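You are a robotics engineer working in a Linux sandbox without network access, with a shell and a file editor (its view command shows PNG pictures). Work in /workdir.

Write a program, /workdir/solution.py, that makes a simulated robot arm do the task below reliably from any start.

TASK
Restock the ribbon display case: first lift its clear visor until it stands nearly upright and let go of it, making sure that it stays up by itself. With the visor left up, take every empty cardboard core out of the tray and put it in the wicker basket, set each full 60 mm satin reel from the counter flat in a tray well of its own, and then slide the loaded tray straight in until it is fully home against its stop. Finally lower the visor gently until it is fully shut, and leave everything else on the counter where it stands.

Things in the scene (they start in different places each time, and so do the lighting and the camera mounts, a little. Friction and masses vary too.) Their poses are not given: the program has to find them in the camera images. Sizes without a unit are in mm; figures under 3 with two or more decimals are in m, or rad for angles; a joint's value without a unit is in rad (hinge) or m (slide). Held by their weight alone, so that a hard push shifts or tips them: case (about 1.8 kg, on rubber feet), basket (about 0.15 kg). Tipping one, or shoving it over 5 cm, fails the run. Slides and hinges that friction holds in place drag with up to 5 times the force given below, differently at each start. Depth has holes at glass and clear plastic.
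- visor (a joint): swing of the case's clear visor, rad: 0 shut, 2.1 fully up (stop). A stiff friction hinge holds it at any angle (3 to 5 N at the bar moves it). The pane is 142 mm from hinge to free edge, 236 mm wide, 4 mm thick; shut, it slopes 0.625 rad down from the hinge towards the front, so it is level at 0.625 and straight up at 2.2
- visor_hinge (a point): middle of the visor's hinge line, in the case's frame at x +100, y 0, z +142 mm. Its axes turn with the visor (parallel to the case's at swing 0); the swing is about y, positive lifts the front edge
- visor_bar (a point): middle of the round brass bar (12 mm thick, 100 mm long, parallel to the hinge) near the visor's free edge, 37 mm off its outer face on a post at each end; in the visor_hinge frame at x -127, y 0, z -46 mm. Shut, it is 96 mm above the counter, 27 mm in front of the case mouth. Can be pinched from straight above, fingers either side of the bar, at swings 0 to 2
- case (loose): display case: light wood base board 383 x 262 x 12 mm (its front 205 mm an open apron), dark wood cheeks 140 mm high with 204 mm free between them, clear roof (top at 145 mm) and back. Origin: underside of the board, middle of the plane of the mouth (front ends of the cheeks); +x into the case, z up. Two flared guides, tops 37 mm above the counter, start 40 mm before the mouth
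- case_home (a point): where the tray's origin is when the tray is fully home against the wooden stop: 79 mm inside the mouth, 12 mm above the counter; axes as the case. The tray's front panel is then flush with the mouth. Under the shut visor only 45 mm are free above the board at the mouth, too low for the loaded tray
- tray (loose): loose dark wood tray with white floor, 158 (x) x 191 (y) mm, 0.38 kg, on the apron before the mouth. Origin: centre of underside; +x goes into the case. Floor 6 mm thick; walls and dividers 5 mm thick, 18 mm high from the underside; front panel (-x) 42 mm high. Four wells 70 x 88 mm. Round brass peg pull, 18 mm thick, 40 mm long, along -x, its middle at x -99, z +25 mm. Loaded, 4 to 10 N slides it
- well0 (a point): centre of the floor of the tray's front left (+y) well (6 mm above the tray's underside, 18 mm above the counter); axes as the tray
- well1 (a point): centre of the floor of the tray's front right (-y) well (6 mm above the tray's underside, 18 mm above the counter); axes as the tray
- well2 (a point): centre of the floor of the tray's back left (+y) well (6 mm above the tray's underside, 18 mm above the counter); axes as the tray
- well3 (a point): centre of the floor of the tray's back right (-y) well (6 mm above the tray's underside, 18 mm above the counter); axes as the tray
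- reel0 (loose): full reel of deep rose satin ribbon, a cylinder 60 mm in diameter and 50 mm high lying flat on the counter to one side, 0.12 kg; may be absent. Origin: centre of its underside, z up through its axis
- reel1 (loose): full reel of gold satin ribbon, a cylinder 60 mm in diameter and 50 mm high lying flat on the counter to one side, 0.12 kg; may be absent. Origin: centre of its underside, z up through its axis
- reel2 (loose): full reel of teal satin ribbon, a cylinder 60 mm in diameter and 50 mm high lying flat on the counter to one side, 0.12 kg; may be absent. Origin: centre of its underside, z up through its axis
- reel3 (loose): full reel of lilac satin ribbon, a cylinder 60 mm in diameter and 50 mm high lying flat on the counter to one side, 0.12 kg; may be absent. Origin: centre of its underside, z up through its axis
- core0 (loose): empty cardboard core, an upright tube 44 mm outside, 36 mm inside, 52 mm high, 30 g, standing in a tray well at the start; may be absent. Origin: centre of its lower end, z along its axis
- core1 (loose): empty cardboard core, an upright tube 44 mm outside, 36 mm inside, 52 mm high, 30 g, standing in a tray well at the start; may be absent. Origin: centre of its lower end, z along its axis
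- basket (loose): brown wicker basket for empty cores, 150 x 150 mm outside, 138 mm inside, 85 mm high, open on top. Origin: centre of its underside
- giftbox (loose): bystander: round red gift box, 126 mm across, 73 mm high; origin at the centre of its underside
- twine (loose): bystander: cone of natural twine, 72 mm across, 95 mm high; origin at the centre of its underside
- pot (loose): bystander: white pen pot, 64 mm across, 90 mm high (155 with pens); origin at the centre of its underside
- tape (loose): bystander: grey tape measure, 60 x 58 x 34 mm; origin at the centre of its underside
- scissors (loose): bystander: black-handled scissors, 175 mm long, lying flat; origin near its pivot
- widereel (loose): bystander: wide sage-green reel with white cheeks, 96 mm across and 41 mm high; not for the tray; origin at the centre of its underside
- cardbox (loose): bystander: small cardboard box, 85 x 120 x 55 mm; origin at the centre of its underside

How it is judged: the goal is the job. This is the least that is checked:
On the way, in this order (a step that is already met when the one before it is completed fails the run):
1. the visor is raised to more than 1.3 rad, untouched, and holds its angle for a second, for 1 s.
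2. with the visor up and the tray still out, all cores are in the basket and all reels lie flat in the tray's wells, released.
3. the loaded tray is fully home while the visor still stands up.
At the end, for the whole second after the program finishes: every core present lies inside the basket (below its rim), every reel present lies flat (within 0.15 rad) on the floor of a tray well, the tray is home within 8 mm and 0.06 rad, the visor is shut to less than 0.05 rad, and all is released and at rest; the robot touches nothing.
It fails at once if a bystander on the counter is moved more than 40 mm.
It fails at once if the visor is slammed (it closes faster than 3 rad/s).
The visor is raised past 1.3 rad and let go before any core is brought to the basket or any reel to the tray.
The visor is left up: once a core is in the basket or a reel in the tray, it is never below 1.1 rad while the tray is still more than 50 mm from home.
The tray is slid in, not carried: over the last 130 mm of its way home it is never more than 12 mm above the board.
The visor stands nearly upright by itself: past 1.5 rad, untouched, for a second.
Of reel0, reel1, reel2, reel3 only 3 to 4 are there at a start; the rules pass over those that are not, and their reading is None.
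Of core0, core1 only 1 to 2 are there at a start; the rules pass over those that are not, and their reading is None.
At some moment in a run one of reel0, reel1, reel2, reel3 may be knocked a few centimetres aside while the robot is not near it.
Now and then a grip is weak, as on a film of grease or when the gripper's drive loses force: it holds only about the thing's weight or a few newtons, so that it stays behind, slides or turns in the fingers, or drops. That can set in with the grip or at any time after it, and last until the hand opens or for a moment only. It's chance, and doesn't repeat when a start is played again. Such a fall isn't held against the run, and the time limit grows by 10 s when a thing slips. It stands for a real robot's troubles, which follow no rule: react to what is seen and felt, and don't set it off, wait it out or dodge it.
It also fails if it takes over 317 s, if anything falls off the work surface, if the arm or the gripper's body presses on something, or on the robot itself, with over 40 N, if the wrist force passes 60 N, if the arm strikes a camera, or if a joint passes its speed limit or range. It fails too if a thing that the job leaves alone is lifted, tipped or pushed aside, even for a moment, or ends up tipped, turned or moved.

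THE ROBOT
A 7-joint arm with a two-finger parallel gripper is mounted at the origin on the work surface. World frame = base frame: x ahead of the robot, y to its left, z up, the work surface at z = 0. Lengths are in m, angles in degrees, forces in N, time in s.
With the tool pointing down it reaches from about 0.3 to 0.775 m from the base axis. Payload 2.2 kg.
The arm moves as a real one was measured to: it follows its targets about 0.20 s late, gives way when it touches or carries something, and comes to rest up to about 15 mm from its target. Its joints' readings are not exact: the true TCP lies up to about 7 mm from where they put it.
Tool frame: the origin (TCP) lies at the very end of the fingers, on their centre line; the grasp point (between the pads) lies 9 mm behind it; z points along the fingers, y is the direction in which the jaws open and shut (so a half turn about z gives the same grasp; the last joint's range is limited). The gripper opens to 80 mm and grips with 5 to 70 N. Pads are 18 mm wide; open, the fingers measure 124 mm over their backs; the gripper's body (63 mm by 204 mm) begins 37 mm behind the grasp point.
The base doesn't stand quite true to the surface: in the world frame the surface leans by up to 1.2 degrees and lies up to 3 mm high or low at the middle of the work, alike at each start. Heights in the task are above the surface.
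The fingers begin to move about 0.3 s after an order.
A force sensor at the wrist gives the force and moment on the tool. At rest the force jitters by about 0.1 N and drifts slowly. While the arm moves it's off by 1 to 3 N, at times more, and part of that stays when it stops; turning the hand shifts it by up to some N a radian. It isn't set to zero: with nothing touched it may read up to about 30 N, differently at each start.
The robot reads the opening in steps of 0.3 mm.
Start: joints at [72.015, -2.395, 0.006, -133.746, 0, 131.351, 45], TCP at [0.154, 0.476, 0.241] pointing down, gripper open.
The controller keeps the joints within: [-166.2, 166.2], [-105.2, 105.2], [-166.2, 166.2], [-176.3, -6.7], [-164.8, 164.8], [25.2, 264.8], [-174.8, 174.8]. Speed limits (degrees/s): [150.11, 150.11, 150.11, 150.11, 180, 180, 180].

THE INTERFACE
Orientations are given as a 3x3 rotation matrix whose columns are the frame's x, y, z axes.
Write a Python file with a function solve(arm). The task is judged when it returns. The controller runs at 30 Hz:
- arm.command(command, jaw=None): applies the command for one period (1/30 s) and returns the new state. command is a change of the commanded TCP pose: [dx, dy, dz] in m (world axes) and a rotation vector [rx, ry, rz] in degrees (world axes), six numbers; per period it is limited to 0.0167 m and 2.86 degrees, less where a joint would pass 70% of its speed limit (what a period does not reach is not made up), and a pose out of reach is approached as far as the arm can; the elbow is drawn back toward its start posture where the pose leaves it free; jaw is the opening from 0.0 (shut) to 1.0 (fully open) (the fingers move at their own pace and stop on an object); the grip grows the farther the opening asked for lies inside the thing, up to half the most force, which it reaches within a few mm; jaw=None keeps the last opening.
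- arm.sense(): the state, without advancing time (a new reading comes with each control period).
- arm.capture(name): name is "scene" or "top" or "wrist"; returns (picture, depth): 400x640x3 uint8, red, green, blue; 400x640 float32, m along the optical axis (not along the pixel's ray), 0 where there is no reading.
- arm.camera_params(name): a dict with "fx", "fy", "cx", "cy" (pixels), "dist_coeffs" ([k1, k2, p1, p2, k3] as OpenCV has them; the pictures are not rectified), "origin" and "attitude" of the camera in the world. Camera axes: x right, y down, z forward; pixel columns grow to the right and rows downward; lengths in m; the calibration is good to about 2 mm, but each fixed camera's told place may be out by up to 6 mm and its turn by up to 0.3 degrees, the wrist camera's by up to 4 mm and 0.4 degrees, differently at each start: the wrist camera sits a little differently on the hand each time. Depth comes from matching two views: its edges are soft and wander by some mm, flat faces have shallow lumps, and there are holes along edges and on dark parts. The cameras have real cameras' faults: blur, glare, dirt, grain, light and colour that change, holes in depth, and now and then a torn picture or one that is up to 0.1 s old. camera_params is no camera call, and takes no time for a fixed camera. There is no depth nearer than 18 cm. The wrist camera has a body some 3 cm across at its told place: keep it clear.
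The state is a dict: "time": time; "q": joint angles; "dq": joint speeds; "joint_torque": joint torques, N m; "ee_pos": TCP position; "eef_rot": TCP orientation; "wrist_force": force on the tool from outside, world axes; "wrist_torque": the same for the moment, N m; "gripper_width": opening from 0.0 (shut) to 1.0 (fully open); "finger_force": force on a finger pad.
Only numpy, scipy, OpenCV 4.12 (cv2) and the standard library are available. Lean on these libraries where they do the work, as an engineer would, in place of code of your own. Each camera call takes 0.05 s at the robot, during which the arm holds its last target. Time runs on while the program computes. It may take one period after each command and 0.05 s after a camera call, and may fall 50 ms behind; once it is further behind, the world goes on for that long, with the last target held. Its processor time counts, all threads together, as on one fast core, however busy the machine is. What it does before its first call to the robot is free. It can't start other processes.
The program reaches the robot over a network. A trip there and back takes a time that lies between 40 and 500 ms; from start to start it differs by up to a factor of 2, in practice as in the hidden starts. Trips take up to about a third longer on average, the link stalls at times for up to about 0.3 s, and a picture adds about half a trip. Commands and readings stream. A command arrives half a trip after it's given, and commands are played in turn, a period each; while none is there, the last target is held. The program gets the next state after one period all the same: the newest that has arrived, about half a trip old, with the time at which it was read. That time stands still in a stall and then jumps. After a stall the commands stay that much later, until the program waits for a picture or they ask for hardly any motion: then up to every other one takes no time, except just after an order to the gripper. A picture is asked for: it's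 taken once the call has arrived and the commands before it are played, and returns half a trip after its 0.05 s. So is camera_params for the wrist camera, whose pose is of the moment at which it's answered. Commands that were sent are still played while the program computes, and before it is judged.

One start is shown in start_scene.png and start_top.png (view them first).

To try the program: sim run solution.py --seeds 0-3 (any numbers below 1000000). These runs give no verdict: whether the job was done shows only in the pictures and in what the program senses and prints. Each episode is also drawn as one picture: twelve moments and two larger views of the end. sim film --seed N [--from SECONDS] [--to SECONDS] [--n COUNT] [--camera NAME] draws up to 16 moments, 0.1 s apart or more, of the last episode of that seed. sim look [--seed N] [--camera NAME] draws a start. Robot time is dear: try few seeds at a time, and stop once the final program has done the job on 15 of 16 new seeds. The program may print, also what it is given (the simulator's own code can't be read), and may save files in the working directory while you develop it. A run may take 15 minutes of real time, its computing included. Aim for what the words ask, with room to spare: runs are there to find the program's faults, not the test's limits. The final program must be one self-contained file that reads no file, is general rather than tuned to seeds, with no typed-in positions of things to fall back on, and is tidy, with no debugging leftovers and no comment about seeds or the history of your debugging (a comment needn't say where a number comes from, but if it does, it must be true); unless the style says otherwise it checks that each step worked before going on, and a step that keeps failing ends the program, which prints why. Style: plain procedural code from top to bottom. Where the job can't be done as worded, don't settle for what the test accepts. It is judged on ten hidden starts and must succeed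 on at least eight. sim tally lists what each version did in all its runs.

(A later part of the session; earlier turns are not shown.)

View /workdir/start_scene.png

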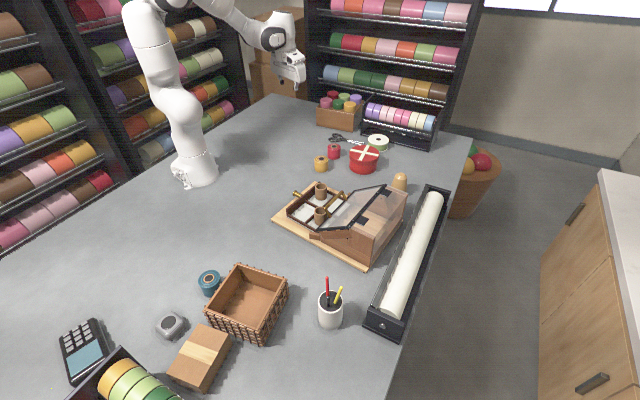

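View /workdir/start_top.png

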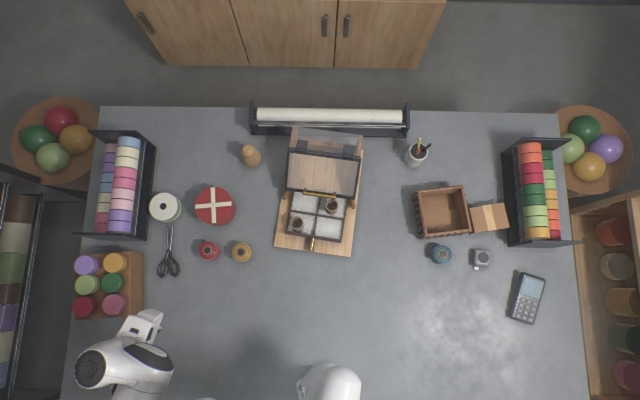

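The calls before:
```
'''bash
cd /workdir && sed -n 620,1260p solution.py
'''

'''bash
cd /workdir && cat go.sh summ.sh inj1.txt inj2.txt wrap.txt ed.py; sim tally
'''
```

```text
    for scale in (0.005, 0.0015):
        x = least_squares(lambda x: cylinder_distance(thin(points, 250), kind, *unpack(x)), x, loss="cauchy",
                          f_scale=scale, x_scale=[1, 1, 1, 30, 30], max_nfev=12).x
    centre, axis = unpack(x)
    axis = axis if axis[2] >= 0 else -axis
    turns = np.linspace(0, 2 * np.pi, 24, endpoint=False)
    ring = np.c_[np.cos(turns), np.sin(turns)] @ np.linalg.svd(axis[None])[2][1:]
    skin = [kind.radius * ring[ring[:, 2] > 0.5] + share * kind.height * axis for share in (-0.4, 0, 0.4)]
    if axis[2] > 0.5:
        radii = np.linspace(max(kind.bore, 0.010) + 0.002, kind.radius - 0.002, 3)
        skin += [radius * ring + axis * kind.height / 2 for radius in radii]
    cover = np.mean(cKDTree(points).query(centre + np.vstack(skin))[0] < 0.0035)
    explained = np.sum(np.abs(cylinder_distance(points, kind, centre, axis)) < 0.002)
    return SimpleNamespace(kind=kind, centre=centre, axis=axis, cover=cover,
                           share=explained / len(points), score=explained * cover ** 2)


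def disc_centre(flat_points):
    """Where a disc the size of a reel covers most of the area that the 2-D points fill."""
    radius = round(1000 * REEL.radius)
    corner = flat_points.min(axis=0) - REEL.radius
    cells = np.round(1000 * (flat_points - corner)).astype(int)
    filled = np.zeros(cells.max(axis=0) + radius, np.float32)
    filled[tuple(cells.T)] = 1
    filled = cv2.morphologyEx(filled, cv2.MORPH_CLOSE, np.ones((3, 3)))
    disc = np.hypot(*(np.indices((2 * radius + 1,) * 2) - radius)) <= radius
    covered = cv2.filter2D(filled, -1, disc.astype(np.float32), borderType=cv2.BORDER_CONSTANT)
    peaks, _ = ndimage.label(covered > 0.99 * covered.max())
    return corner + np.argwhere(peaks == peaks.flat[covered.argmax()]).mean(axis=0) / 1000


def centre_on_face(points, thing):
    """Sharpen a thing's position on its upper face, which the cylinder fit leaves slack."""
    across = np.linalg.svd(thing.axis[None])[2][1:]
    offsets = points - thing.centre
    face = offsets[np.abs(offsets @ thing.axis - thing.kind.height / 2) < 0.003] @ across.T
    face = face[np.linalg.norm(face, axis=1) < thing.kind.radius + 0.007]
    if len(face) > 100:
        thing.centre = thing.centre + disc_centre(face) @ across


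def identify(points, seed):
    """The reel or core, standing or fallen, that best explains the points round `seed`, or None."""
    points = one_per_cube(points[np.linalg.norm(points[:, :2] - seed, axis=1) < 0.040], 0.002)
    inner = points[np.linalg.norm(points[:, :2] - seed, axis=1) < 0.032]
    if len(inner) < 60:
        return None
    top = np.percentile(inner[:, 2], 95)
    middle = np.percentile(inner[:, :2], [1, 99], axis=0).mean(axis=0)
    for kind in (REEL, CORE):
        fit = fit_cylinder(inner, kind, np.r_[middle, top - kind.height / 2], np.array([0, 0, 1.0]))
        if fit.cover > 0.85 and fit.share > 0.85:
            return fit
    guesses = [(kind, top - kind.height / 2, [0, 0, 1.0]) for kind in (REEL, CORE)]
    guesses += [(kind, top - kind.radius, [np.cos(heading), np.sin(heading), 0])
                for kind in (REEL, CORE) for heading in np.radians([0, 45, 90, 135])]
    fits = [fit_cylinder(points, kind, np.r_[middle, height], np.array(axis)) for kind, height, axis in guesses]
    best = max(fits, key=lambda fit: fit.score)
    return best if best.cover > 0.65 and best.share > 0.4 else None


def is_upright(thing):
    return thing.axis[2] > np.cos(0.11)


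def largest_clump(points):
    """Which points form the largest patch that hangs together, seen from above."""
    cells = cells_of(points)
    cells -= cells.min(axis=0)
    filled = np.zeros(cells.max(axis=0) + 1, bool)
    filled[tuple(cells.T)] = True
    labels = ndimage.label(filled, np.ones((3, 3)))[0][tuple(cells.T)]
    return labels == np.bincount(labels).argmax()


def find_things(g, view, spot, reach):
    """The reels and cores that a wrist view shows within `reach` of `spot`, nearest first."""
    points = view.crisp[(view.crisp[:, 2] > 0.02) & (np.linalg.norm(view.crisp[:, :2] - spot, axis=1) < reach + 0.035)]
    points = points[is_loose(g, points, 0.004)]
    things = []
    for _ in range(8):
        if len(points) == 0:
            break
        clump = largest_clump(points)
        if clump.sum() < 200:
            break
        seed = disc_centre(points[clump, :2])
        thing = identify(points[clump], seed)
        if thing:
            if thing.kind is REEL and thing.axis[2] > 0.7:
                centre_on_face(view.crisp, thing)
            things.append(thing)
            points = points[cylinder_distance(points, thing.kind, thing.centre, thing.axis) > 0.004]
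        else:
            points = points[~clump | (np.linalg.norm(points[:, :2] - seed, axis=1) > 0.03)]
    things = [thing for thing in things if np.linalg.norm(thing.centre[:2] - spot) < reach]
    return sorted(things, key=lambda thing: np.linalg.norm(thing.centre[:2] - spot))


def survey_counter(g):
    """Level the frame and find the case, the basket and the reels. Returns the reels' spots."""
    cloud = top_cloud(g)
    g.level, on_counter = fit_counter(cloud, 0.003)
    g.counter_z = (g.level @ on_counter)[2]
    g.top_shift = np.array([0, 0, -g.counter_z])
    g.case = find_pattern(top_map(g, cloud), case_pattern, 0.28, np.radians(np.arange(-39, 40, 3)), "case")
    anchor(g)
    g.park = g.pose.copy()

    # The middle of the apron, seen by both cameras, ties the top camera to the hand.
    seen_from_top = to_counter(g.case, [-0.1, 0, 0])
    look_at_case(g)
    g.top_shift += to_counter(g.case, [-0.1, 0, 0]) - seen_from_top
    g.heights = top_map(g, cloud)

    g.basket = find_pattern(g.heights, basket_pattern, 0.11, np.radians(np.arange(-45, 45, 5)), "basket")
    spots = find_reels(g.heights)
    if not 3 <= len(spots) <= 4:
        raise StepFailed(f"{len(spots)} reels are seen on the counter, not 3 or 4")
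    cells = cell_centres()
    movable = box_distance(to_local(g.case, cells), BOARD) < 0.015
    for spot in spots:
        movable |= np.linalg.norm(cells[..., :2] - spot, axis=-1) < 0.045
    g.fixed = ndimage.grey_dilation(np.where(movable, 0, np.maximum(g.heights, 0)), size=5)
    return sorted(spots, key=lambda spot: np.linalg.norm(spot - g.case[:2]))


def search_counter(g):
    """Park the arm and return the spots, outside tray and basket, where a loose thing shows."""
    glide(g, route(g, g.park, g.park[2]), 0.3)
    wait_still(g)
    g.heights = top_map(g, top_cloud(g))
    cells = cell_centres()
    cells[..., 2] = g.heights
    loose = is_loose(g, cells.reshape(-1, 3), 0.008).reshape(MAP_SHAPE)
    loose &= box_distance(to_local(g.tray, cells), TRAY) > 0
    loose &= box_distance(to_local(g.basket, cells), BASKET_INSIDE) > 0.01
    labels, count = ndimage.label(ndimage.binary_closing(loose))
    blobs = [cells[labels == label, :2] for label in range(1, count + 1)]
    spots = [blob.mean(axis=0) for blob in sorted(blobs, key=len, reverse=True) if len(blob) >= 20]
    return [spot for spot in spots if 0.28 < np.linalg.norm(spot) < 0.78]


def move_over(g, point, yaw):
    """Bring the wrist camera over a point on the counter, or as near as the raised visor allows."""
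    x, y, _ = to_local(g.case, np.r_[point[:2], 0])
    if abs(y) < PANE_HALF_WIDTH + 0.13:
        point = to_counter(g.case, [min(x, -0.03), y, 0])
    g.jaw = FULL_OPENING
    pose = np.r_[to_counter(np.r_[point[:2], yaw], [-0.035, 0, LOOK_HEIGHT]), yaw, WORK_PITCH, 0]
    glide(g, route(g, pose, LOOK_HEIGHT), 0.3)


def look_and_measure(g, measure):
    """Return what `measure(g, view)` gives, taking another picture if one will not do."""
    for _ in range(2):
        try:
            return measure(g, look(g))
        except StepFailed:
            pause(g, 0.2)
    return measure(g, look(g))


def measure_case_and_tray(g, view):
    measure_case(g, view)
    measure_tray(g, view)
    return view


def look_at_case(g):
    """Measure the case and the tray from above the apron. Returns the view."""
    move_over(g, to_counter(g.case, [-0.08, 0, 0]), g.case[2])
    return look_and_measure(g, measure_case_and_tray)


# ---------------------------------------------------------------- the visor

def bar_pose(g, bar, depth=0.0):
    """The hand pose that has the bar `depth` past the grasp point, towards the palm."""
    roll = np.interp(swing_of(bar), [0, TWIST_FROM, TWIST_TO, 2.05], BAR_ROLLS)
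    return backed_off(pose_at_pads(to_counter(g.case, bar), [g.case[2] + np.pi / 2, 0, roll]), -depth)


def pads_in_case(g):
    return to_local(g.case, tcp(g) - PAD_SETBACK * hand_matrix(g.pose[3:])[:, 2])


def hover_pose(g, angle):
    """A pose, well within reach, from which the wrist camera sees the bar and the whole apron."""
    return np.r_[to_counter(g.case, bar_point(angle) + [-0.045, 0, 0.11]), g.case[2] + np.pi / 2, 0, BAR_ROLLS[-1]]


def swing_bar(g, goal, unloaded):
    """Lead the gripped bar round the hinge to `goal`, or until a stop or a lost grip ends it.

    A stiff hinge can drag the case along, most easily high in the arc. There the hand grips
    hard and turns a little faster than the bar, so that the pads' friction helps; elsewhere that
    friction hinders, and the grip is light. Along the line to the hinge the hand yields, but for
    a small pull early in the lift and a push near the top, which both steady the case.
    """
    angle = swing_of(pads_in_case(g))
    sense = np.sign(goal - angle)
    give = np.linalg.norm((pads_in_case(g) - HINGE)[::2]) - BAR_ARM
    early_pull = -0.28 if sense > 0 else 0
    drags, ticks_empty = [], 0
    for count in range(round(14 / DT)):
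        actual = swing_of(pads_in_case(g))
        outward = (bar_point(actual) - HINGE) / BAR_ARM
        load = (force(g) - unloaded) @ yaw_matrix(g.case[2])
        drag = -sense * load @ np.cross([0, 1, 0], outward)
        left = sense * (goal - actual)
        if left > 0.25 and count > 20:
            drags.append(drag)
        usual = np.median(drags[-20:]) if drags else 12
        ticks_empty = ticks_empty + 1 if g.state["finger_force"] < 0.5 else 0
        if left < 0.02 or ticks_empty > 6 or drag > 32 or (left < 0.2 and drag > usual + 5):
            break
        light = np.interp(actual, [0.5, 0.9], [max(14, 1.4 * usual), 8])
        g.jaw = pinch_opening(BAR_RADIUS, 35 if TWIST_FROM + 0.02 < angle < TWIST_TO - 0.04 else light)
        bearing_down = usual * np.interp(actual, [0.3, 0.6, 1.0, 1.55], [0, early_pull, early_pull, 0.8])
        give = np.clip(give + 0.003 * DT * (load @ outward - bearing_down), -0.03, 0.03)
        angle += sense * DT * min(0.33, 0.03 * (count + 1), 0.06 + 0.9 * left)
        g.pose = bar_pose(g, bar_point(angle) + give * outward)
        tick_until_read(g)
    relax(g)
    pause(g, 0.3)
    relax(g)


def leave_bar(g):
    """Let go and draw the fingers straight off the bar, so that they do not catch it."""
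    at_bar, angle = np.r_[tcp(g), g.pose[3:]], swing_of(pads_in_case(g))
    set_jaw(g, BAR_OPENING if angle > 1 else 0.040)
    approach(g, backed_off(at_bar, 0.03), 0.05, 6, tolerance=0.0035)
    g.jaw = BAR_OPENING
    glide(g, [backed_off(at_bar, 0.05), hover_pose(g, angle)], 0.15)


def move_visor(g, angle, goal, is_done):
    """Swing the visor from about `angle` to `goal` and let go, until the camera agrees."""
    hover = hover_pose(g, angle)
    g.jaw = BAR_OPENING
    glide(g, [np.r_[g.pose[:2], hover[2:]], hover], 0.25)
    for tries_left in reversed(range(TRIES + 1)):
        angle, bar = look_and_measure(g, measure_bar)
        print(f"visor at {angle:.3f} rad, case at {np.round(g.case, 3)}")
        if is_done(angle):
            return angle
        if not tries_left:
            raise StepFailed(f"the visor stays at {angle:.2f} rad")
        # On the way up the bar rolls towards the fingertips, so it is gripped deep.
        grip = bar_pose(g, bar, 0.005 if goal > angle else 0)
        glide(g, [backed_off(grip, 0.055)], 0.12)
        if not approach(g, grip, 0.045, 7):
            unloaded = resting_force(g)
            set_jaw(g, pinch_opening(BAR_RADIUS, 16))
            if g.state["finger_force"] > 1:
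                swing_bar(g, goal, unloaded)
        leave_bar(g)


def raise_visor(g):
    angle = move_visor(g, 0, VISOR_UP, lambda angle: angle > VISOR_UP - 0.12)
    pause(g, 1.0)
    g.visor = look_and_measure(g, measure_bar)[0]
    if g.visor < angle - 0.04:
        raise StepFailed("the visor does not stay up by itself")


def shut_visor(g):
    move_visor(g, g.visor, -0.06, lambda angle: angle < 0.025)


# ---------------------------------------------------------------- cores and reels

def visor_points(g):
    """Points on the pane, which depth does not show."""
    rise = g.visor - PANE_SLOPE
    return to_counter(g.case, [HINGE + [-out * np.cos(rise), y, out * np.sin(rise)]
                               for out in np.linspace(0, PANE_LENGTH, 12)
                               for y in np.linspace(-PANE_HALF_WIDTH, PANE_HALF_WIDTH, 20)])


def hand_clearance(g, pose, width, obstacles):
    """Least gap between the obstacles and the hand, on its way down to `pose`."""
    points = (obstacles - pose[:3]) @ hand_matrix(pose[3:])
    camera = np.linalg.norm(points - np.c_[np.tile(g.eye[:2], (len(points), 1)),
                                           np.clip(points[:, 2], -0.16, g.eye[2])], axis=1) - 0.022
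    points[:, 1] = np.abs(points[:, 1])
    parts = [(-0.010, 0.010, width / 2, width / 2 + 0.015, -0.3, 0),
             (-0.012, 0.012, width / 2, width / 2 + 0.022, -0.3, -0.022),
             (-0.032, 0.032, -0.102, 0.102, -0.3, -0.046)]
    return min(camera.min(), *(box_distance(points, part).min() for part in parts))


def grasp_options(g, thing):
    """Ways to grip a thing: (yaw, pitch, grasp point, width gripped, pitch that sets it upright)."""
    across = thing.centre + 0.009 * thing.axis[2] * thing.axis
    diameter = 2 * thing.kind.radius
    heading, tilt = np.arctan2(thing.axis[1], thing.axis[0]), np.arccos(thing.axis[2])
    if tilt < 0.3:
        # The closing jaws take out the part of the tilt that lies across them.
        tilt = 0 if is_upright(thing) else tilt
        return [(yaw, pitch + tilt * np.cos(heading - yaw), across, diameter, pitch)
                for yaw in g.tray[2] + np.radians(np.arange(-90, 91, 15)) for pitch in (WORK_PITCH, np.radians(-18))]
    skews, pitches = np.radians([-12, 0, 12]), np.radians(np.arange(-36, 25, 12))
    options = [(heading + half_turn + skew, pitch, across, diameter, pitch - sign * lean)
               for half_turn, sign in ((0, 1), (np.pi, -1)) for skew in skews for pitch in pitches
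               for lean in (tilt, tilt - np.pi)]
    if thing.kind is REEL:
        options = [option for option in options if -0.6 < option[-1] < 1.4]
    if tilt > 1.3:
        ends = thing.centre + [0, 0, 0.014]
        options += [(heading + quarter_turn + skew, pitch, ends, thing.kind.height, None)
                    for quarter_turn in (-np.pi / 2, np.pi / 2) for skew in skews for pitch in pitches[2:-1]]
    return options


def can_seat(upright_pitch):
    """Whether there is room over the tray for the hand at the pitch that holds a reel upright."""
    return upright_pitch is not None and -0.35 < upright_pitch < 0.06


def plan_grasp(g, view, thing):
    """Choose the grip that has room to spare and leaves the least to do afterwards."""
    near = view.crisp[(view.crisp[:, 2] > 0.008) & (np.linalg.norm(view.crisp - thing.centre, axis=1) < 0.16)]
    near = near[cylinder_distance(near, thing.kind, thing.centre, thing.axis) > 0.005]
    obstacles = np.vstack([one_per_cube(near, 0.005), visor_points(g)])
    bearing = np.arctan2(thing.centre[1], thing.centre[0])
    grasps = []
    for yaw, pitch, point, width, upright_pitch in grasp_options(g, thing):
        yaw = bearing + wrap(yaw - bearing)
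        if not -2.0 < yaw - bearing < 2.6:  # range of the last joint
            continue
        effort = 0.002 * abs(yaw - g.tray[2])
        # Fingers that point far outwards straighten the wrist, and the arm then swings about.
        effort += 0.01 * max(-np.sin(pitch) * np.cos(yaw - bearing) - 0.1, 0)
        if upright_pitch is None:
            effort += 0.004 if thing.kind is CORE else 0.025
        elif thing.kind is REEL:
            effort += 0.006 * abs(upright_pitch - WORK_PITCH) + (0 if can_seat(upright_pitch) else 0.004)
        if thing.kind is CORE:
            effort += 0.006 * abs(pitch - WORK_PITCH)
        grasps += [SimpleNamespace(pose=pose_at_pads(point + [0, 0, rise], [yaw, pitch, 0]), width=width,
                                   upright_pitch=upright_pitch, effort=effort + 0.4 * rise)
                   for rise in (0, 0.005)]
    best = None
    for grasp in sorted(grasps, key=lambda grasp: grasp.effort):
        if best and best.merit > AMPLE_GAP - grasp.effort:
            break
        grasp.gap = hand_clearance(g, grasp.pose, grasp.width + JAW_MARGIN, obstacles)
        grasp.merit = min(grasp.gap, AMPLE_GAP) - grasp.effort + 3 * min(grasp.gap - 0.003, 0)
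        if not best or grasp.merit > best.merit:
            best = grasp
    if not best or best.gap < -0.006:
        raise StepFailed(f"there is no room to grip the {thing.kind.name} at {np.round(thing.centre, 3)}")
    return best


def let_go(g, grasp):
    set_jaw(g, grasp.width + JAW_MARGIN)
    glide(g, [backed_off(g.pose, 0.04)], 0.1)


def pick_up(g, thing, grasp):
    """Grip a thing and note where its centre hangs in the hand. Returns False if the grip missed."""
    g.jaw = grasp.width + JAW_MARGIN
    glide(g, [backed_off(grasp.pose, 0.09), backed_off(grasp.pose, 0.06)], 0.2)
    if not approach(g, grasp.pose, 0.055, 7):
        set_jaw(g, 0)
        grasp.hang = (thing.centre - tcp(g)) @ hand_matrix(grasp.pose[3:]) * [1, 0, 1]
        if abs(opening(g) - grasp.width) < 0.006:
            return True
    let_go(g, grasp)
    return False


def put_down(g, grasp, centre, yaw, pitch, press, height=CARRY_HEIGHT):
    """Carry the held thing until its centre is at `centre`, or `press` lower if nothing stops
    it, and let go. Returns False if it was lost on the way."""
    angles = [yaw, pitch, 0]
    goal = np.r_[centre - hand_matrix(angles) @ grasp.hang, angles]
    above = goal + [0, 0, 0.06, 0, 0, 0]

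    def lost():
        return opening(g) < grasp.width - 0.008

    inward = g.pose[:2] * (1 - LIFT_DRIFT / np.linalg.norm(g.pose[:2]))
    heights = g.pose[2] + 0.015, OVER_BASKET if is_in_basket(g, g.pose) else CARRY_HEIGHT
    if not (glide(g, [np.r_[inward, z, g.pose[3:]] for z in heights], 0.12, lost)
            and glide(g, route(g, goal, height) + [above], 0.2, lost)):
        relax(g)
        return False
    approach(g, goal, 0.045, 4, press)
    arrived = not lost()
    let_go(g, grasp)
    return arrived


def well_under(g, thing):
    """Index of the well in which a reel lies flat, or None."""
    local = to_local(g.tray, thing.centre)
    if thing.kind is REEL and is_upright(thing) and abs(local[2] - WELL_FLOOR - REEL.height / 2) < 0.004:
        for index, well in enumerate(WELLS):
            if np.all(np.abs(local[:2] - well) < WELL_HALF - REEL.radius + 0.004):
                return index
    return None


def is_binned(g, thing):
    top = thing.centre[2] + thing.axis[2] * thing.kind.height / 2 + np.hypot(*thing.axis[:2]) * thing.kind.radius
    return thing.kind is CORE and top < BASKET_RIM and is_in_basket(g, thing.centre)


def seat_reel(g, reel, grasp, taken):
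    """Set the held reel in a free well: the back ones first, on the side that it comes from."""
    side = np.sign(to_local(g.tray, reel.centre)[1])
    free = [well for index, well in enumerate(WELLS) if index not in taken]
    well = max(free, key=lambda well: well @ [2, side])
    centre = to_counter(g.tray, np.r_[well, WELL_FLOOR + REEL.height / 2])
    return put_down(g, grasp, centre, g.tray[2], grasp.upright_pitch, 0.006)


def set_reel_aside(g, reel, grasp):
    """Put a fallen reel on the nearest patch of bare counter, on its end if the grip allows."""
    cells = cell_centres()
    room = ndimage.distance_transform_edt(g.heights < 0.009) * CELL
    reach = np.linalg.norm(cells, axis=-1)
    merit = 10 * np.minimum(room, 0.12) - np.linalg.norm(cells - reel.centre, axis=-1)
    merit[(reach < 0.36) | (reach > 0.6) | (cells[..., 0] > g.case[0] - 0.15)] = -np.inf
    spot = cells[np.unravel_index(merit.argmax(), MAP_SHAPE)]
    if grasp.upright_pitch is None:
        pitch, tilt = grasp.pose[4], np.pi / 2
    else:
        pitch = np.clip(grasp.upright_pitch, -0.35, 0.7)
        tilt = abs(grasp.upright_pitch - pitch)
    height = np.cos(tilt) * REEL.height / 2 + np.sin(tilt) * REEL.radius
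    return put_down(g, grasp, spot + [0, 0, height], np.arctan2(spot[1], spot[0]), pitch, 0.006)


def bin_core(g, grasp):
    """Lower the held core into the basket, as far as can be from those already in it."""
    spots = to_counter(g.basket, [(x, y, 0.056) for x in (0.032, -0.032) for y in (0, 0.012, -0.012)])
    spot = max(spots, key=lambda spot: min((np.linalg.norm(spot - other.centre) for other in g.binned), default=0))
    return put_down(g, grasp, spot, g.basket[2], WORK_PITCH, 0, OVER_BASKET)


def inspect_spot(g, spot):
    """Look at a spot on the counter. Returns the view and the things there that are out of place."""
    at_basket = is_in_basket(g, spot)
    spot = g.basket[:2] if at_basket else spot
    move_over(g, spot, np.arctan2(spot[1], spot[0]) / 3)
    view = look_and_measure(g, lambda g, view: view)
    if at_basket:
        measure_basket(g, view)
    things = find_things(g, view, spot, 0.09)
    if at_basket:
        g.binned = [thing for thing in things if is_binned(g, thing)]
    return view, [thing for thing in things if not is_binned(g, thing) and well_under(g, thing) is None]


def move_thing(g, view, thing, taken):
    """Take a core to the basket or a reel to a well. Returns a spot to look at again, or None."""
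    grasp = plan_grasp(g, view, thing)
    if not pick_up(g, thing, grasp):
        print(f"the grip on a {thing.kind.name} missed")
        return thing.centre[:2]
    if thing.kind is CORE:
        if bin_core(g, grasp):
            _, out_of_place = inspect_spot(g, g.basket[:2])
            return g.basket[:2] if out_of_place else None
    elif can_seat(grasp.upright_pitch):
        if seat_reel(g, thing, grasp, taken):
            return None
    elif set_reel_aside(g, thing, grasp):
        return tcp(g)[:2]
    print(f"a {thing.kind.name} slipped from the fingers")
    return tcp(g)[:2]


def load_tray(g, spots):
    """Bin the cores and seat the reels. Each round looks at the tray, then moves one thing."""
    reel_count, core_count, searches = len(spots), 1, 0
    for _ in range(6 + 2 * TRIES):
        view = look_at_case(g)
        things = find_things(g, view, g.tray[:2], 0.13)
        taken = {well_under(g, thing) for thing in things} - {None}
        loose = [thing for thing in things if well_under(g, thing) is None]
        core_count = max(core_count, sum(thing.kind is CORE for thing in things))
        print(f"{len(taken)} of {reel_count} reels seated, {len(g.binned)} of {core_count} cores in the basket")
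        while not loose:
            if len(taken) >= reel_count and len(g.binned) >= core_count:
                return
            if not spots:
                if searches == 3:
                    raise StepFailed("a reel or core is missing and cannot be found")
                searches += 1
                spots = search_counter(g) + [g.basket[:2]]
            view, loose = inspect_spot(g, spots.pop(0))
        # A thing that lies on top of others goes first; otherwise the nearest.
        again = move_thing(g, view, max(loose, key=lambda thing: thing.centre[2] > 0.06), taken)
        if again is not None and box_distance(to_local(g.tray, np.r_[again, 0]), TRAY) > 0:
            spots.insert(0, again)
    raise StepFailed("the tray is still not loaded after many tries")


# ---------------------------------------------------------------- the tray

def peg_pitch(tray_x):
    return np.interp(tray_x, [-0.05, HOME_X - 0.012], [0, HOME_PITCH])


def push_peg(g):
    """Push the gripped peg along the case's middle line until the stop resists."""
    unloaded = resting_force(g)
    inward = yaw_matrix(g.case[2])[:, 0]
    drags = []

    def peg_pose(tray_x):
        return pose_at_pads(to_counter(g.case, PEG_GRIP + [tray_x, 0, 0]), [g.case[2], peg_pitch(tray_x), 0])

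    def blocked(limit):
        drags.append((unloaded - force(g)) @ inward)
        return drags[-1] > limit

    start = to_local(g.case, np.r_[g.tray[:2], 0])[0]
    stages = [x for x in (start + 0.03, HOME_X - 0.012) if start < x <= HOME_X - 0.012]
    if glide(g, [peg_pose(x) for x in stages], 0.05, lambda: blocked(18)):
        limit = np.median(drags[-30:]) + 5 if len(drags) > 30 else 15
        glide(g, [peg_pose(HOME_X + 0.03)], 0.015, lambda: blocked(limit))
    relax(g)
    pause(g, 0.3)


def slide_tray_home(g):
    look_at_case(g)
    for tries_left in reversed(range(TRIES + 1)):
        short = HOME_X - to_local(g.case, np.r_[g.tray[:2], 0])[0]
        skew = g.tray[2] - g.case[2]
        print(f"tray {1000 * short:.1f} mm from home, turned {skew:.3f} rad")
        if short < 0.002 and abs(skew) < 0.04:
            return
        if not tries_left:
            raise StepFailed("the tray does not go home")
        grip = pose_at_pads(to_counter(g.tray, PEG_GRIP), [g.tray[2], peg_pitch(HOME_X - short), 0])
        g.jaw = 0.040
        glide(g, [backed_off(grip, 0.09), backed_off(grip, 0.055)], 0.2)
        if not approach(g, grip, 0.055, 7):
            set_jaw(g, pinch_opening(PEG_RADIUS, 20))
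            if g.state["finger_force"] > 1:
                push_peg(g)
            set_jaw(g, 0.040)
        glide(g, [backed_off(g.pose, 0.08)], 0.12)
        look_at_case(g)


# ---------------------------------------------------------------- the job

def solve(arm):
    g = SimpleNamespace(arm=arm, jaw=FULL_OPENING, pose=np.zeros(6), binned=[])
    try:
        calibrate_wrist_camera(g)
        spots = survey_counter(g)
        raise_visor(g)
        load_tray(g, spots)
        slide_tray_home(g)
        shut_visor(g)
        print("done")
    except StepFailed as reason:
        print(f"stopped: {reason}")
```

```text
cat solution.py wrap.txt > dev.py; sim run dev.py --seeds $1
grep -v -e plan_grasp -e 'reels seated' -e measure_ba -e 'approach  ' -e 'find_things' -e measure_tray -e 'gripped.* [1-3][0-9]$' $1 | cut -c1-170
def load_tray(g,s): look_at_case(g)
def slide_tray_home(g): pass
def shut_visor(g): pass
# drop things on purpose, part-way along the carry
import random as _r
_pd=put_down; _left={'reel':3,'core':1}
def put_down(g,thing,centre,*a):
    global tick
    rng=_D.setdefault('rng',_r.Random(int(g.park[0]*1e9+g.case[0]*1e6)))
    if _left[thing.kind.name]<=0 or thing.axis[2]<.9: return _pd(g,thing,centre,*a)
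    _left[thing.kind.name]-=1
    d=rng.uniform(.07,.24) if thing.kind is REEL else rng.uniform(.12,.33); old=tick; st=[0]
    def tk(g):
        if st[0]==0 and np.linalg.norm(g.pose[:2]-centre[:2])<d and tcp(g)[2]>.09: st[0]=1
        if st[0]:
            st[0]+=1; g.jaw=.075 if st[0]<12 else 0
        old(g)
    tick=tk
    try: return _pd(g,thing,centre,*a)
    finally: tick=old; print('  INJECTED drop',round(d,2))
def shut_visor(g): pass
def slide_tray_home(g): pass

# ---- development wrapper
import pickle as _pk, copy as _cp, traceback as _tb, builtins as _b
_solve=solve; _D=dict(log=[],views=[],ev=[]); _G=[None]
def _t(): return _G[0].state['time'] if _G[0] else 0
def print(*a): _b.print(f"[{_t():6.1f}]",*a)
def _f(x): return np.array2string(np.asarray(x)*1000,precision=1,suppress_small=True)
_tick=tick
def tick(g):
    _G[0]=g;_tick(g);_D['log'].append(np.r_[g.state['time'],g.pose,tcp(g),force(g),opening(g),g.jaw,g.trim,g.state['q'],g.state['finger_force']])
_look=look
def look(g):
    v=_look(g);_D['views'].append(dict(t=_t(),points=v.points.astype('f4')[(v.points[:,2]>0.003)&(v.points[:,2]<.05)&(abs(v.points[:,2]-.012)>.003)&(abs(v.points[:,2]-.018)>.003)],crisp=v.crisp.astype('f4')[v.crisp[:,2]>0.003],eye=v.eye,
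       g={k:_cp.deepcopy(x) for k,x in vars(g).items() if k not in('arm','top_rays','wrist_rays','heights')}));return v
def _w(name,show):
    f=globals()[name]
    def h(*a,**k):
        t0=_t();r=f(*a,**k);_D['ev'].append((name,t0,_t()))
        if show:
            s=show(r,*a)
            if s: print('  ',name,s)
        return r
    globals()[name]=h
_w('measure_tray',lambda r,g,v:f"case {_f(g.case)} tray-in-case {_f(to_local(g.case,np.r_[g.tray[:2],0])[:2])} {1000*(g.tray[2]-g.case[2]):.0f} z {_f(g.counter_z)}")
_w('measure_bar',lambda r,g,v:f"{_f(r[1])} off {_f(r[1]-bar_point(r[0]))}")
def _wl(g,t):
    p=to_local(g.tray,t.centre);d=p[:2]-WELLS;i=np.linalg.norm(d,axis=1).argmin()
    return f"w{i}{_f(d[i])}" if np.linalg.norm(d[i])<.04 else _f(t.centre[:2])
_w('find_things',lambda r,g,*a:' | '.join(f"{t.kind.name} {_wl(g,t)} z{t.centre[2]*1000:.0f} t{np.arccos(t.axis[2]):.2f} c{t.cover:.2f} s{t.share:.2f}" for t in r) or 'none')
_w('plan_grasp',lambda r,*a:f"{np.degrees(r.pose[3:5]).round()} up {r.upright_pitch and round(np.degrees(r.upright_pitch))} gap {r.gap*1e3:.0f}")
_w('swing_bar',lambda r,g,*a:_f(to_local(g.case,tcp(g))))
_w('measure_basket',lambda r,g,v:_f(g.basket))
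_w('search_counter',lambda r,*a:str(np.round(r,3).tolist()))
_w('approach',lambda r,g,goal,*a:f"{'contact' if r else ''} {_f(tcp(g)-goal[:3])} {_D['ev'][-1][2]-_D['ev'][-1][1]:.1f}s")
for _n in 'push_peg set_jaw put_down pick_up'.split(): _w(_n,None)
_ap=approach; _sj=set_jaw
def approach(g,goal,*a,**k):
    _D['goal']=goal; return _ap(g,goal,*a,**k)
def set_jaw(g,w):
    _sj(g,w)
    if 'goal' in _D and w<opening(g)+.001 and w<.02: print('   gripped',_f(tcp(g)-_D['goal'][:3]),_f(opening(g)),round(g.state['finger_force']))

def solve(arm):
    name=f"/workdir/data/r_{arm.camera_params('top')['origin'][0]:.5f}.pkl"
    try: _solve(arm)
    except Exception: _b.print(_tb.format_exc())
    _b.print(name); _D['log']=np.array(_D['log']); _pk.dump(_D,open(name,'wb'))
import re
class Ed:
    def __init__(s): s.s=open('solution.py').read()
    def rep(s,a,b):
        assert s.s.count(a)==1,(s.s.count(a),a)
        s.s=s.s.replace(a,b)
    def fn(s,name,new):
        m=re.search(r'^def '+name+r'\(.*?(?=^\S|\Z)',s.s,re.S|re.M); m2=re.compile(r'\n\n\n(?=\S)|\n\Z').search(s.s,m.start())
        s.s=s.s[:m.start()]+(new.strip('\n') if new else '')+(s.s[m2.start():] if new else s.s[m2.end():])
    def save(s): open('solution.py','w').write(s.s)
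versions 1-1: 1 runs
version 2, probe2.py: 20 runs, on seeds 0-19; peak wrist force 0 N, highest fall 0 mm, largest shift of a thing to be left alone 0 mm
version 3, dev.py: 1 runs, on seeds 1; peak wrist force 2 N, highest fall 0 mm, largest shift of a thing to be left alone 0 mm
version 4, dev.py: 1 runs, on seeds 1; peak wrist force 13 N, highest fall 14 mm, largest shift of a thing to be left alone 0 mm
version 5, dev.py: 1 runs, on seeds 1; peak wrist force 20 N, highest fall 0 mm, largest shift of a thing to be left alone 0 mm
version 6, dev.py: 1 runs, on seeds 1; peak wrist force 22 N, highest fall 0 mm, largest shift of a thing to be left alone 0 mm
version 7, dev.py: 3 runs, on seeds 2-4; peak wrist force 21 N, highest fall 11 mm, largest shift of a thing to be left alone 0 mm
version 8, dev.py: 4 runs, on seeds 4-7; peak wrist force 13 N, highest fall 14 mm, largest shift of a thing to be left alone 0 mm
version 9, dev.py: 3 runs, on seeds 5,8-9; peak wrist force 12 N, highest fall 61 mm, largest shift of a thing to be left alone 0 mm
version 10, dev.py: 2 runs, on seeds 5,8; peak wrist force 21 N, highest fall 0 mm, largest shift of a thing to be left alone 0 mm
version 11, dev.py: 2 runs, on seeds 5,8; peak wrist force 14 N, highest fall 0 mm, largest shift of a thing to be left alone 0 mm
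version 12, dev.py: 8 runs, on seeds 10-17; peak wrist force 20 N, highest fall 14 mm, largest shift of a thing to be left alone 6 mm
version 13, dev.py: 3 runs, on seeds 15-17; peak wrist force 18 N, highest fall 16 mm, largest shift of a thing to be left alone 0 mm
The program as it stands hasn't run.
```

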